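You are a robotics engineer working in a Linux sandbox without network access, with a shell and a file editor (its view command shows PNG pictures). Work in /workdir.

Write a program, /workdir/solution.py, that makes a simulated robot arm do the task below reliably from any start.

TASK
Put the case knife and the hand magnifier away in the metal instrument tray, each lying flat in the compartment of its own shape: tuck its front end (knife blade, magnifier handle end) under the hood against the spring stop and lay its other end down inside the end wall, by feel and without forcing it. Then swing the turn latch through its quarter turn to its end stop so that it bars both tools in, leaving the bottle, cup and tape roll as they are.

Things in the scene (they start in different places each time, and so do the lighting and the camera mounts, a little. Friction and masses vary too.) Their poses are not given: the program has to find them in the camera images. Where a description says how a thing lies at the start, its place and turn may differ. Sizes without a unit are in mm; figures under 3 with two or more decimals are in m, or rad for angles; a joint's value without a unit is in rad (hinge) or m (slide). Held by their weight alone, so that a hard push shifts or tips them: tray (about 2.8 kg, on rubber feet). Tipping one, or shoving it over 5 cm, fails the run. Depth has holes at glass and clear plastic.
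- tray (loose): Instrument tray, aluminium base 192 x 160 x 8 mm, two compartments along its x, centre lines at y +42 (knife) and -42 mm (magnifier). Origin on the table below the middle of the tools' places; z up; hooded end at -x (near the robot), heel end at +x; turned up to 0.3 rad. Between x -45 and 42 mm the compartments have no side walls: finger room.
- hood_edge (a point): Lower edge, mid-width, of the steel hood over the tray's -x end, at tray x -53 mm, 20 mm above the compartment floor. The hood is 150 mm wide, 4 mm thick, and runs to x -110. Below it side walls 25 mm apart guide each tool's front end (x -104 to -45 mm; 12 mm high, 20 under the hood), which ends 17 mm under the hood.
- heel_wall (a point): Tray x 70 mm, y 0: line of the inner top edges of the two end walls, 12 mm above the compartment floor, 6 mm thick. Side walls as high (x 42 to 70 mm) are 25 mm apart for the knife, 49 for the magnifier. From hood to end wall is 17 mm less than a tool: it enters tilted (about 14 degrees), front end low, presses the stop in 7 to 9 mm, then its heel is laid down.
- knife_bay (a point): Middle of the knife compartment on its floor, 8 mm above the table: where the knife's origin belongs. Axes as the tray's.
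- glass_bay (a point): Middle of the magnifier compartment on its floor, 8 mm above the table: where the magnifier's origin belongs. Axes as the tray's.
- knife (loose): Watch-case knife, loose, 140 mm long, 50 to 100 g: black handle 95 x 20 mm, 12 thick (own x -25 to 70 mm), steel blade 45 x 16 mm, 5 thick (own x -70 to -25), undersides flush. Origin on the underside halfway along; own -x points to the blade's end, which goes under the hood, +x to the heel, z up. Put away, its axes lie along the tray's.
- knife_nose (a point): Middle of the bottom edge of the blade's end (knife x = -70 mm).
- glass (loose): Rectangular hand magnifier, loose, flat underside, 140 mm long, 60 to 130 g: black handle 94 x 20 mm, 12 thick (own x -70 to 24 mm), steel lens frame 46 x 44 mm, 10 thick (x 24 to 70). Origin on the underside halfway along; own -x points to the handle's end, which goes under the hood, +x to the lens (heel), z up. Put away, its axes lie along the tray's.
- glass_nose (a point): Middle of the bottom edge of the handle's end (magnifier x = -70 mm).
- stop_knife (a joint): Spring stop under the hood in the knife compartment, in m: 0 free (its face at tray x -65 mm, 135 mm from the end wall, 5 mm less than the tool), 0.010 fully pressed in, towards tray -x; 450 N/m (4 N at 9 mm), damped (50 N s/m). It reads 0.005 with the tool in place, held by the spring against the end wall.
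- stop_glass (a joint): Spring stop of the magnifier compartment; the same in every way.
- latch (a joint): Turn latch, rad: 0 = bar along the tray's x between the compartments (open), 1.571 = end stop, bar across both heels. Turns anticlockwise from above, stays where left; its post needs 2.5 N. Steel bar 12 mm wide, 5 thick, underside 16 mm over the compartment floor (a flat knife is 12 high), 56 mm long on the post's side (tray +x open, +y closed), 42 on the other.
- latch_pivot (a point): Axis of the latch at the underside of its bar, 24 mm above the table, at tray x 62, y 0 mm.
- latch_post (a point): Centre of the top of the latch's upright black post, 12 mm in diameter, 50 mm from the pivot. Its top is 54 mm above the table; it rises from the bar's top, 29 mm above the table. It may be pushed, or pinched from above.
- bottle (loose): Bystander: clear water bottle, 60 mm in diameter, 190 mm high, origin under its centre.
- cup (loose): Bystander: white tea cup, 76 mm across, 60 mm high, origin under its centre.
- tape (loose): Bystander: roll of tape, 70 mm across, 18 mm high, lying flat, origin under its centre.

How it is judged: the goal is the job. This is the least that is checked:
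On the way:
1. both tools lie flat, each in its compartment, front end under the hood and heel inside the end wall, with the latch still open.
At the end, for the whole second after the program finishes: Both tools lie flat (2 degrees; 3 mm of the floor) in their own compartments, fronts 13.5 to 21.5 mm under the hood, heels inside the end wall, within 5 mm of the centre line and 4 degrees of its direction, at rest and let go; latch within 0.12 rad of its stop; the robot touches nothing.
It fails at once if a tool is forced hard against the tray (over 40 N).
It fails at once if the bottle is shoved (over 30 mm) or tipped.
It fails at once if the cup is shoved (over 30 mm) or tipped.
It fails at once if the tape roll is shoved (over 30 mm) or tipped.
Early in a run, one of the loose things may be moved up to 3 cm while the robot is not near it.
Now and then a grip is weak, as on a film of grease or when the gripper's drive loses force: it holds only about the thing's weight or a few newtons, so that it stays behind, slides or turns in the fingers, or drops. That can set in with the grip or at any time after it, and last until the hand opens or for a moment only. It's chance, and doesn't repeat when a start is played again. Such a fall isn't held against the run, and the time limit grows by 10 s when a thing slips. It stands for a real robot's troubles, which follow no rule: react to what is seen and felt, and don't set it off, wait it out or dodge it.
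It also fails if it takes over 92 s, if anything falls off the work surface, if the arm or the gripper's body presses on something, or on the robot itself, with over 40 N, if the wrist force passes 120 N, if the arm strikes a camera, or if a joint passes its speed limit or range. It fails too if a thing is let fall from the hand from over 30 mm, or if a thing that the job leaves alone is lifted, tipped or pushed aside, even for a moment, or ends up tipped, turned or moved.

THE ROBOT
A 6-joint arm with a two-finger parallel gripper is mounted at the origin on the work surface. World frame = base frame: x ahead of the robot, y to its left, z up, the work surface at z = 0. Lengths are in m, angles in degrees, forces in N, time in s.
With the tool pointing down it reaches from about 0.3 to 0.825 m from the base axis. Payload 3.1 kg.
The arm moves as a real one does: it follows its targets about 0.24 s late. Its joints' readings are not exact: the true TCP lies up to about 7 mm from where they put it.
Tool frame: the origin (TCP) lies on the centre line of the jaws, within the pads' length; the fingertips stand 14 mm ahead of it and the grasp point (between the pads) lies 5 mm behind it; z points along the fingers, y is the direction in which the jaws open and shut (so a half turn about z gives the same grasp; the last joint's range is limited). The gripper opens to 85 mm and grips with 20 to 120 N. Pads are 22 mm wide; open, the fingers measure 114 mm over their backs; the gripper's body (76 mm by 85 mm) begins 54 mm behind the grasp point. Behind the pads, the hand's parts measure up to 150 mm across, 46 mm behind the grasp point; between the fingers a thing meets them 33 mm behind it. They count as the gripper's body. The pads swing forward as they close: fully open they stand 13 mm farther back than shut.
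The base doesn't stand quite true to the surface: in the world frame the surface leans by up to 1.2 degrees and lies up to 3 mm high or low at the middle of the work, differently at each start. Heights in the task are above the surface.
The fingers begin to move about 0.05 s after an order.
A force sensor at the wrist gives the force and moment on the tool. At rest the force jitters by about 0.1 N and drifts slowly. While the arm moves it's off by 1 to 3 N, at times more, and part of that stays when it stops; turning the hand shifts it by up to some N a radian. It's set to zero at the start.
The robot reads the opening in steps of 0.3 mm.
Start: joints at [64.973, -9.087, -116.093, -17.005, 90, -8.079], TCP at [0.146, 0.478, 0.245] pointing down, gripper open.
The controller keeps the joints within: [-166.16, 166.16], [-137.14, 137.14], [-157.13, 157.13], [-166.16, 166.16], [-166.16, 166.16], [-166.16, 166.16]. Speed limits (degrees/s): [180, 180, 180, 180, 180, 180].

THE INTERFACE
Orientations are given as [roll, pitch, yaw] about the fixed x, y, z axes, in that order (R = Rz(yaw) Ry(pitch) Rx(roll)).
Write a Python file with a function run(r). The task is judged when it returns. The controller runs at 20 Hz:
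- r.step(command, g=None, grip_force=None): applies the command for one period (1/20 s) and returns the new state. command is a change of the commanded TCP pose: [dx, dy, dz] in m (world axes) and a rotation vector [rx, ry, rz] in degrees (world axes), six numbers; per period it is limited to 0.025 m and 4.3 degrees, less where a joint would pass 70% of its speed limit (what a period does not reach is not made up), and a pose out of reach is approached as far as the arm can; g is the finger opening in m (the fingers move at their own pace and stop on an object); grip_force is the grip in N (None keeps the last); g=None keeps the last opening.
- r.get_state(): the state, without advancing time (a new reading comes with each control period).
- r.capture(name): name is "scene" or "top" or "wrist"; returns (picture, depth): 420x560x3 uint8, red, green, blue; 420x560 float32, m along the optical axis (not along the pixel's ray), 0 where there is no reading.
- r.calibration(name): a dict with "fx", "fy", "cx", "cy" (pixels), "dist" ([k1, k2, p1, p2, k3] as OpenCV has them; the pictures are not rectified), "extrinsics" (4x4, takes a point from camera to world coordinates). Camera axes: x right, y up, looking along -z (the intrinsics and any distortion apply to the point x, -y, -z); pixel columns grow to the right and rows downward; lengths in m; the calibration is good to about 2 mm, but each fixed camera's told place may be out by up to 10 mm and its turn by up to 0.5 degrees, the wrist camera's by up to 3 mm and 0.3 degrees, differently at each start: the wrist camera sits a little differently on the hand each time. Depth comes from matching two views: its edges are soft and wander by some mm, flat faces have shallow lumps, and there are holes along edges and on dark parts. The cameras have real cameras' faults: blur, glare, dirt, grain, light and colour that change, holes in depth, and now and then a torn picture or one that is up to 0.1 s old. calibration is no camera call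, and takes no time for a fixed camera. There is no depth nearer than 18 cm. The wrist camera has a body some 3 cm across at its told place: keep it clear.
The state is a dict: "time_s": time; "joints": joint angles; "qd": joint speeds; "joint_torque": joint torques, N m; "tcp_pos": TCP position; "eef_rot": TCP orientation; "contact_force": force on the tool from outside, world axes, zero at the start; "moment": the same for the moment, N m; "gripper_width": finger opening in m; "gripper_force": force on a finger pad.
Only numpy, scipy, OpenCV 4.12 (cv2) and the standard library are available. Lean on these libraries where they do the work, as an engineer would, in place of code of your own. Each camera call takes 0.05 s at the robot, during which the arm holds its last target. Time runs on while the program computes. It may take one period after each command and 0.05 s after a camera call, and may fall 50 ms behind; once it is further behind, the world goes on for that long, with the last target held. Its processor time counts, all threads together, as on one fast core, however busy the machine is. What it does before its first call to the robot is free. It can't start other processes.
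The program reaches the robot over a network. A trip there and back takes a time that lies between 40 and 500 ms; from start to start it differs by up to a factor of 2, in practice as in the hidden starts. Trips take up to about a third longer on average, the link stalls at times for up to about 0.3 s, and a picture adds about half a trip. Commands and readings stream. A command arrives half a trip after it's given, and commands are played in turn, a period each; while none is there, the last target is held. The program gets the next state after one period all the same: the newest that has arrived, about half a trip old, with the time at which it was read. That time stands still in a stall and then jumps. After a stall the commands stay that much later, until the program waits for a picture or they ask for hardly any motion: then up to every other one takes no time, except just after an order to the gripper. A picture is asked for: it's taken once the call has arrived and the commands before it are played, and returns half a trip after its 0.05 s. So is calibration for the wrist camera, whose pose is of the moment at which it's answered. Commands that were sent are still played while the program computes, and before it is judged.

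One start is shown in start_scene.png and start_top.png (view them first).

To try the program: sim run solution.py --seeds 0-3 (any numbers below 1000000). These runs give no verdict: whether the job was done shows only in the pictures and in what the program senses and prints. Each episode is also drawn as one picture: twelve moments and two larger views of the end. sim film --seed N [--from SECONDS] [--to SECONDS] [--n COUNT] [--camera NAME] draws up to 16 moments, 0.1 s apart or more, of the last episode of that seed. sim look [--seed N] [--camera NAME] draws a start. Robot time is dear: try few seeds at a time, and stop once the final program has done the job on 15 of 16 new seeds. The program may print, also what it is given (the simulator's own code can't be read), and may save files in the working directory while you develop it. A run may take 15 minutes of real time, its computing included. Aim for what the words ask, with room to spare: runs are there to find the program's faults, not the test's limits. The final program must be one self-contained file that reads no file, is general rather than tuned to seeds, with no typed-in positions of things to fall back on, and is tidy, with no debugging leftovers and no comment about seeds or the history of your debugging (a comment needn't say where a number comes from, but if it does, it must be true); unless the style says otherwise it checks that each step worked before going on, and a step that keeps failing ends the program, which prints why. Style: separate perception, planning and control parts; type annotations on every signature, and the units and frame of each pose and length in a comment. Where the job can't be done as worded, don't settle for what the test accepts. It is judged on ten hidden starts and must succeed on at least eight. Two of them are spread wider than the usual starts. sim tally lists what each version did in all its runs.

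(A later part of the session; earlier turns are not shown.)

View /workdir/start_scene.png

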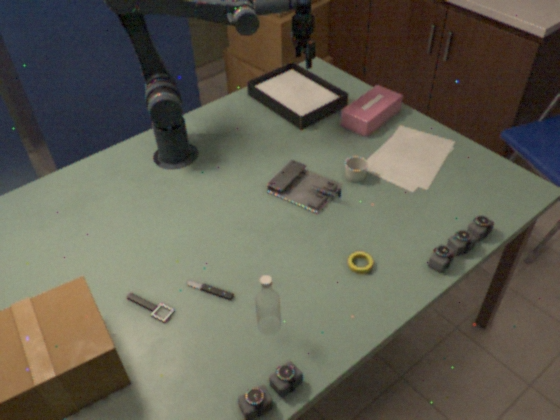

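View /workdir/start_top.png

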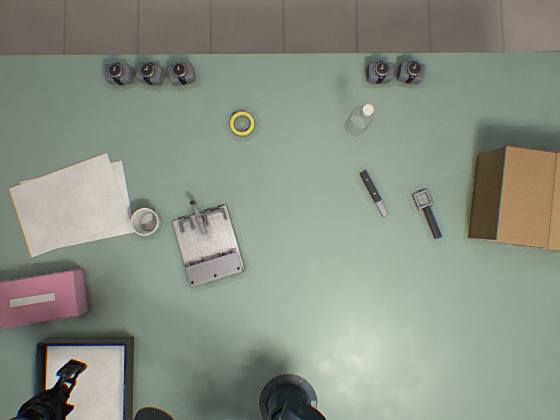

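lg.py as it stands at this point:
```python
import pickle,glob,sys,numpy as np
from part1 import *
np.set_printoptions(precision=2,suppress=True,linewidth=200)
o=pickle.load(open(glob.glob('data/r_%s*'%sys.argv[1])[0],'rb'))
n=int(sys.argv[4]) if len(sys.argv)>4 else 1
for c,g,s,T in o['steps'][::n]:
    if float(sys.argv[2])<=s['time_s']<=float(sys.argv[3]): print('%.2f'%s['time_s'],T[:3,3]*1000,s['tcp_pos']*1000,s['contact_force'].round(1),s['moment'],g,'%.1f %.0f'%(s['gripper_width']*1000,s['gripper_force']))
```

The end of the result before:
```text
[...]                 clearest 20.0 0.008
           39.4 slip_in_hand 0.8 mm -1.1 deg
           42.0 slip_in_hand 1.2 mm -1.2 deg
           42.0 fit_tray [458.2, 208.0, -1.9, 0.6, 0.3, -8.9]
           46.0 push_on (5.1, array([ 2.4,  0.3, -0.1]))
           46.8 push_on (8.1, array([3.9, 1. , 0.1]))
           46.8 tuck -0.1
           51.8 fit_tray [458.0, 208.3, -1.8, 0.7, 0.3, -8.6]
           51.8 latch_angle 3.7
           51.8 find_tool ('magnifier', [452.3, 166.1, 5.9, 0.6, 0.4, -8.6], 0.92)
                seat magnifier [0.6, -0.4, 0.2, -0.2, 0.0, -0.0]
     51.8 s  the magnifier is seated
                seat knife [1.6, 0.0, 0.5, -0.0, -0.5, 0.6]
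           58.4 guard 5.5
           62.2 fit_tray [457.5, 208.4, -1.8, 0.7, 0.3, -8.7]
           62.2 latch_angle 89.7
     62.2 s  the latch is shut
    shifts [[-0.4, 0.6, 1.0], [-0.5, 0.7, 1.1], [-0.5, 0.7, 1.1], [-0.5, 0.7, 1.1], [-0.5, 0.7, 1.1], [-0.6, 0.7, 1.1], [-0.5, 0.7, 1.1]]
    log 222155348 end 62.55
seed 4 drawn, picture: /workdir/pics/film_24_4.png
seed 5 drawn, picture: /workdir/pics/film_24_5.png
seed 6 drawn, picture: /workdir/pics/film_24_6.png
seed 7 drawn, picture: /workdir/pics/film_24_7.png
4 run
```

```bash
cd /workdir; python3 lg.py 222144637 48.2 51.2 | cut -c1-150; echo; python3 lg.py 222144637 18 20.3 | cut -c1-150
```

```text
48.23 [485.46 103.81  36.94] [485.06 103.6   36.15] [ 3.1  2.3 -1.7] [ 0.08 -0.25 -0.01] None 18.6 43
48.27 [485.46 103.81  36.94] [485.02 103.61  36.14] [ 3.   2.2 -1.8] [ 0.08 -0.25 -0.01] None 18.6 43
48.33 [485.46 103.81  36.94] [484.99 103.63  36.12] [ 3.1  2.1 -1.8] [ 0.06 -0.26 -0.02] None 18.6 43
48.38 [485.46 103.81  36.94] [484.96 103.63  36.11] [ 3.2  2.2 -1.8] [ 0.07 -0.25 -0.  ] None 18.6 44
48.42 [485.46 103.81  36.94] [484.95 103.64  36.1 ] [ 3.2  2.2 -1.6] [ 0.07 -0.24 -0.02] None 18.6 44
48.48 [485.46 103.81  36.94] [484.94 103.64  36.1 ] [ 3.3  2.2 -1.6] [ 0.07 -0.27 -0.01] None 18.6 44
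48.52 [485.32 103.84  36.94] [484.92 103.65  36.08] [ 3.2  2.1 -1.6] [ 0.06 -0.25 -0.01] None 18.6 44
48.58 [484.97 103.92  36.95] [484.9  103.65  36.07] [ 3.2  2.2 -1.5] [ 0.07 -0.25 -0.01] None 18.6 44
48.62 [484.48 104.05  36.96] [484.84 103.67  36.04] [ 3.2  2.3 -1.7] [ 0.07 -0.28 -0.01] None 18.6 44
48.67 [483.91 104.19  36.97] [484.71 103.69  35.96] [ 3.4  2.1 -1.2] [ 0.09 -0.31 -0.01] None 18.6 44
48.73 [483.34 104.32  36.98] [484.44 103.74  35.86] [ 3.7  2.1 -2. ] [ 0.09 -0.33 -0.02] None 18.6 44
48.77 [482.84 104.45  36.99] [484.27 103.76  36.14] [ 3.8  1.9 -1.4] [ 0.06 -0.36 -0.  ] None 18.6 43
48.83 [482.49 104.53  36.99] [483.91 103.84  36.19] [ 4.   2.1 -1.6] [ 0.07 -0.42 -0.01] None 18.6 43
48.88 [482.36 104.56  37.  ] [483.52 103.94  36.23] [ 4.4  2.1 -1.7] [ 0.07 -0.46 -0.01] None 18.6 43
48.92 [482.36 104.56  37.  ] [483.13 104.03  36.24] [ 4.4  2.1 -1.7] [ 0.07 -0.48 -0.01] None 18.6 43
48.98 [482.36 104.56  37.  ] [482.78 104.12  36.25] [ 4.5  2.2 -1.5] [ 0.08 -0.49 -0.01] None 18.6 43
49.02 [482.36 104.56  37.  ] [482.52 104.19  36.24] [ 4.6  2.1 -1.6] [ 0.07 -0.51 -0.02] None 18.6 43
49.07 [482.36 104.56  37.  ] [482.35 104.23  36.23] [ 4.6  2.2 -1.7] [ 0.07 -0.51 -0.01] None 18.6 43
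49.12 [482.36 104.56  37.  ] [482.17 104.28  36.22] [ 4.5  2.4 -1.5] [ 0.07 -0.51 -0.01] None 18.6 43
49.17 [482.36 104.56  37.  ] [482.08 104.3   36.22] [ 4.4  2.2 -1.6] [ 0.08 -0.52 -0.01] None 18.6 43
49.23 [482.36 104.56  37.  ] [482.   104.31  36.2 ] [ 4.6  2.3 -1.6] [ 0.09 -0.52 -0.  ] None 18.6 43
49.27 [482.36 104.56  37.  ] [481.94 104.33  36.17] [ 4.5  2.3 -1.6] [ 0.09 -0.52 -0.02] None 18.6 43
49.33 [482.36 104.56  37.  ] [481.89 104.34  36.15] [ 4.5  2.2 -1.4] [ 0.09 -0.52 -0.  ] None 18.6 43
49.38 [482.36 104.56  37.  ] [481.88 104.34  36.16] [ 4.6  2.2 -1.5] [ 0.08 -0.53 -0.01] None 18.6 43
49.42 [482.36 104.56  37.  ] [481.85 104.35  36.14] [ 4.5  2.2 -1.3] [ 0.08 -0.53 -0.01] None 18.6 43
49.48 [482.36 104.56  37.  ] [481.83 104.36  36.14] [ 4.6  2.3 -1.4] [ 0.09 -0.53 -0.  ] None 18.6 43
49.52 [482.36 104.56  37.  ] [481.81 104.36  36.12] [ 4.8  2.2 -1.4] [ 0.09 -0.53 -0.01] None 18.6 43
49.58 [482.36 104.56  37.  ] [481.81 104.36  36.12] [ 4.8  2.2 -1.4] [ 0.07 -0.52 -0.01] None 18.6 43
49.62 [482.38 104.56  36.95] [481.8  104.36  36.11] [ 4.7  2.2 -1.4] [ 0.09 -0.53 -0.01] None 18.6 43
49.67 [482.43 104.55  36.8 ] [481.8  104.36  36.12] [ 4.7  2.2 -1.5] [ 0.09 -0.53 -0.02] None 18.6 43
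49.73 [482.52 104.52  36.57] [481.81 104.36  36.12] [ 4.7  2.2 -1.3] [ 0.09 -0.54 -0.01] None 18.6 43
49.77 [482.63 104.49  36.26] [481.84 104.36  36.28] [ 4.3  2.3 -2. ] [ 0.07 -0.48 -0.01] None 18.6 43
49.83 [482.76 104.45  35.89] [481.98 104.32  36.67] [ 4.   2.2 -2.5] [ 0.08 -0.51 -0.01] None 18.6 43
49.88 [482.92 104.41  35.45] [481.72 104.27  36.41] [ 4.8  2.3 -2.2] [ 0.09 -0.66  0.  ] None 18.6 43
49.92 [483.09 104.36  34.96] [481.16 104.03  35.74] [ 4.9  2.4 -1.2] [ 0.1  -0.69  0.  ] None 18.6 43
49.98 [483.27 104.31  34.42] [480.8  103.45  35.31] [ 7.   0.7 -0.7] [-0.07 -1.08 -0.04] None 18.6 43
50.02 [483.46 104.26  33.85] [480.82 103.54  35.  ] [ 8.1  0.5 -1.4] [-0.21 -1.29  0.02] None 18.6 43
50.08 [483.65 104.21  33.25] [480.93 103.63  34.65] [ 7.9 -0.2 -1.3] [-0.3  -1.22  0.03] None 18.6 43
50.12 [483.84 104.15  32.63] [480.97 103.62  34.2 ] [ 7.8 -0.4 -1.7] [-0.34 -1.2   0.04] None 18.6 43
50.17 [484.04 104.1   32.  ] [481.09 103.62  33.56] [ 7.5 -0.7 -1.4] [-0.35 -1.12  0.03] None 18.6 43
50.23 [480.97 103.62  34.2 ] [481.22 103.66  32.99] [ 7.  -0.2 -1.1] [-0.29 -1.04  0.03] None 18.6 43
50.27 [480.97 103.62  34.2 ] [481.26 103.65  32.8 ] [ 6.6  0.2 -1.4] [-0.3  -0.94  0.03] None 18.6 43
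50.33 [480.97 103.62  34.2 ] [481.24 103.62  32.73] [ 7.3  0.4 -1.6] [-0.25 -1.11  0.01] None 18.6 43
50.38 [480.97 103.62  34.2 ] [481.49 103.63  33.4 ] [ 3.   1.8 -3.7] [-0.11 -0.41  0.03] 0.03 18.6 43
50.42 [480.97 103.62  34.2 ] [482.2  103.22  34.94] [ 3.3  1.4 -3.4] [-0.03 -0.42 -0.01] None 19.1 27
50.48 [480.97 103.62  34.2 ] [481.96 103.87  35.27] [ 0.2  1.9 -0.1] [ 0.1   0.18 -0.01] None 25.7 0
50.52 [480.97 103.62  34.2 ] [481.41 104.89  34.95] [ 0.4  2.6 -0.6] [ 0.15  0.17 -0.01] None 29.8 0
50.58 [480.97 103.62  34.2 ] [481.18 104.68  34.8 ] [ 0.5  2.7 -0.5] [ 0.14  0.17 -0.01] None 30.0 0
50.62 [480.97 103.62  35.87] [480.99 104.4   34.53] [ 0.3  2.8 -1. ] [ 0.12  0.16 -0.01] None 30.0 0
50.67 [480.97 103.62  40.28] [480.76 104.19  34.29] [ 0.5  2.4 -1. ] [ 0.14  0.17 -0.01] None 30.0 0
50.73 [480.97 103.62  46.52] [480.57 104.03  34.24] [ 0.4  2.6 -0.3] [ 0.14  0.14 -0.  ] None 30.0 0
50.77 [480.97 103.62  53.67] [480.08 103.77  34.5 ] [-0.2  2.3 -1.5] [ 0.14  0.22 -0.01] None 30.0 0
50.83 [480.97 103.62  60.82] [479.93 103.59  36.65] [ 0.3  2.7 -1.5] [ 0.13  0.18 -0.  ] None 30.0 0
50.88 [480.97 103.62  67.05] [479.93 103.57  40.33] [ 0.6  2.7 -1. ] [0.14 0.19 0.  ] None 30.0 0
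50.92 [480.97 103.62  71.47] [480.15 103.56  45.22] [ 0.7  3.  -1. ] [ 0.14  0.17 -0.  ] None 30.0 0
50.98 [480.97 103.62  73.14] [480.42 103.61  50.65] [ 0.1  3.  -1.4] [ 0.14  0.16 -0.01] 0.085 30.0 0
51.02 [480.97 103.62  73.14] [480.7  103.64  56.01] [ 1.1  2.8 -0.2] [ 0.14  0.15 -0.  ] None 30.6 0
51.08 [481.26 104.89  74.17] [480.88 103.65  60.57] [0.4 1.9 0.6] [0.14 0.15 0.01] None 37.1 0
51.12 [482.06 108.39  77.01] [480.85 103.64  63.93] [ 0.5  3.  -0.5] [ 0.15  0.15 -0.  ] None 44.5 0
51.17 [483.24 113.6   81.25] [480.22 103.8   66.03] [ 1.   2.7 -0.2] [ 0.12  0.14 -0.01] None 51.9 0

18.03 [507.56 184.83  35.85] [507.76 184.71  35.99] [ 3.7  1.6 -1.1] [-0.11 -0.57 -0.  ] None 18.6 44
18.08 [507.58 184.83  35.8 ] [507.73 184.71  35.99] [ 3.8  1.5 -1. ] [-0.11 -0.57 -0.01] None 18.6 44
18.13 [507.63 184.81  35.64] [507.69 184.73  35.97] [ 3.7  1.5 -1.1] [-0.11 -0.55 -0.01] None 18.6 44
18.18 [507.71 184.79  35.4 ] [507.69 184.78  35.99] [ 3.5  1.1 -1.1] [-0.19 -0.56  0.01] None 18.6 44
18.23 [507.82 184.76  35.07] [507.66 184.82  35.98] [ 3.7  0.9 -1.2] [-0.23 -0.54  0.03] None 18.6 44
18.28 [507.95 184.72  34.67] [507.66 184.98  36.04] [ 3.6  1.  -1.7] [-0.21 -0.56  0.02] None 18.6 44
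18.33 [508.1  184.68  34.2 ] [507.42 185.11  35.87] [ 4.8  0.8 -1.2] [-0.19 -0.73  0.02] None 18.6 44
18.38 [508.26 184.64  33.68] [506.52 185.27  35.02] [ 5.2  1.1 -0.1] [-0.13 -0.86 -0.03] None 18.6 44
18.43 [508.44 184.59  33.1 ] [505.8  185.5   34.06] [4.5 1.3 0.2] [-0.17 -0.78 -0.01] None 18.6 44
18.48 [508.62 184.54  32.49] [505.71 185.81  33.53] [ 4.7  1.1 -0.5] [-0.27 -0.76  0.03] None 18.6 44
18.53 [508.8  184.48  31.85] [505.96 185.9   33.12] [ 4.4  0.5 -0.5] [-0.27 -0.68  0.02] None 18.6 44
18.58 [508.98 184.43  31.2 ] [506.32 185.83  32.67] [ 3.5  0.8 -1.1] [-0.22 -0.68  0.03] None 18.6 44
18.63 [509.17 184.38  30.53] [506.73 185.72  32.23] [ 3.9  1.3 -0.7] [-0.22 -0.65  0.02] None 18.6 44
18.68 [509.34 184.33  29.85] [507.14 185.56  31.74] [ 3.3  1.7 -1.3] [-0.16 -0.67  0.  ] None 18.6 44
18.73 [509.51 184.28  29.19] [507.54 185.39  31.23] [ 4.1  1.4 -1.4] [-0.12 -0.68  0.  ] None 18.6 44
18.78 [509.66 184.24  28.54] [507.91 185.22  30.68] [ 3.4  1.6 -2.2] [-0.06 -0.7  -0.02] None 18.6 44
18.83 [509.81 184.2   27.92] [508.26 185.06  30.13] [ 4.   1.9 -2. ] [-0.04 -0.65 -0.04] None 18.6 44
18.88 [509.94 184.16  27.34] [508.62 184.89  29.62] [ 3.3  1.2 -1.2] [-0.03 -0.66 -0.04] None 18.6 44
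18.93 [510.06 184.12  26.8 ] [508.93 184.73  29.08] [ 3.7  2.2 -1.1] [-0.02 -0.64 -0.05] None 18.6 44
18.98 [510.16 184.09  26.32] [509.21 184.58  28.59] [ 3.7  1.8 -1.2] [-0.02 -0.63 -0.05] None 18.6 44
19.02 [510.25 184.07  25.91] [509.44 184.49  28.24] [ 3.6  2.2 -1.1] [-0.04 -0.63 -0.04] None 18.6 44
19.08 [510.31 184.05  25.57] [509.72 184.34  27.76] [ 3.6  1.9 -1.4] [-0.04 -0.62 -0.04] None 18.6 44
19.12 [510.36 184.03  25.31] [509.91 184.26  27.48] [ 3.2  1.9 -1.7] [-0.05 -0.62 -0.03] None 18.6 44
19.18 [510.4  184.02  25.15] [510.14 184.18  27.14] [ 3.4  2.1 -1.5] [-0.06 -0.6  -0.03] None 18.6 44
19.23 [510.41 184.02  25.1 ] [510.33 184.13  26.94] [ 3.   2.1 -1.2] [-0.07 -0.6  -0.04] None 18.6 44
19.28 [510.41 184.02  25.1 ] [510.48 184.1   26.78] [ 3.2  1.7 -1.4] [-0.09 -0.58 -0.03] None 18.6 44
19.33 [510.4  184.02  24.9 ] [510.61 184.07  26.66] [ 3.3  1.5 -1. ] [-0.08 -0.59 -0.02] None 18.6 44
19.38 [510.4  184.02  24.7 ] [510.69 184.05  26.57] [ 3.1  1.8 -1.1] [-0.09 -0.59 -0.03] None 18.6 44
19.43 [510.39 184.02  24.5 ] [510.75 184.08  26.53] [ 3.   1.8 -1.3] [-0.1  -0.59 -0.03] None 18.6 44
19.48 [510.39 184.02  24.3 ] [510.83 184.08  26.53] [ 3.   1.6 -1.2] [-0.1  -0.57 -0.01] None 18.6 44
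19.53 [510.39 184.02  24.1 ] [510.92 184.11  26.57] [ 2.9  1.7 -1.1] [-0.11 -0.56 -0.02] None 18.6 44
19.58 [510.38 184.01  23.9 ] [511.01 184.11  26.62] [ 2.9  1.6 -1.1] [-0.12 -0.54 -0.02] None 18.6 44
19.63 [510.38 184.01  23.7 ] [511.13 184.15  26.66] [ 2.9  1.5 -0.5] [-0.13 -0.52  0.  ] None 18.6 44
19.68 [510.37 184.01  23.5 ] [511.13 184.14  26.34] [3.2 1.4 0.1] [-0.11 -0.5  -0.01] None 18.6 44
19.73 [510.37 184.01  23.3 ] [511.04 184.19  25.9 ] [ 3.   1.7 -0.3] [-0.05 -0.53 -0.03] None 18.6 44
19.78 [510.36 184.01  23.1 ] [510.86 184.16  25.34] [ 3.2  2.2 -0.3] [-0.04 -0.55 -0.05] None 18.6 44
19.82 [510.36 184.01  22.9 ] [510.67 184.13  24.84] [3.4 2.  0.1] [-0.04 -0.57 -0.04] None 18.6 44
19.88 [510.36 184.01  22.7 ] [510.43 184.07  24.19] [ 3.8  1.6 -0. ] [-0.05 -0.58 -0.05] None 18.6 44
19.93 [510.35 184.01  22.5 ] [510.24 184.02  23.68] [3.9 2.  0. ] [-0.04 -0.59 -0.03] None 18.6 44
19.98 [510.35 184.01  22.3 ] [510.12 183.98  23.27] [3.7 2.  0.9] [-0.05 -0.65 -0.02] None 18.6 44
20.03 [510.35 184.01  22.3 ] [510.19 184.01  23.21] [2.6 1.5 4.3] [-0.14 -0.43 -0.01] None 18.8 44
20.08 [510.35 184.01  22.3 ] [510.37 184.02  23.21] [2.2 1.2 4.3] [-0.17 -0.35  0.02] None 18.8 44
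20.13 [510.35 184.01  22.3 ] [510.53 184.04  23.2 ] [2.  1.3 5.2] [-0.2  -0.28  0.02] 0.03 18.8 44
20.18 [510.35 184.01  22.3 ] [510.61 184.08  23.13] [3.5 1.4 1.4] [-0.14 -0.58 -0.  ] None 19.4 27
20.23 [510.35 184.01  22.3 ] [510.01 185.6   22.57] [1.9 4.1 0.4] [ 0.13 -0.08 -0.03] None 25.9 0
20.28 [510.35 184.01  22.3 ] [509.57 186.15  22.17] [1.2 2.8 4.7] [ 0.05 -0.1  -0.02] None 29.8 2
```

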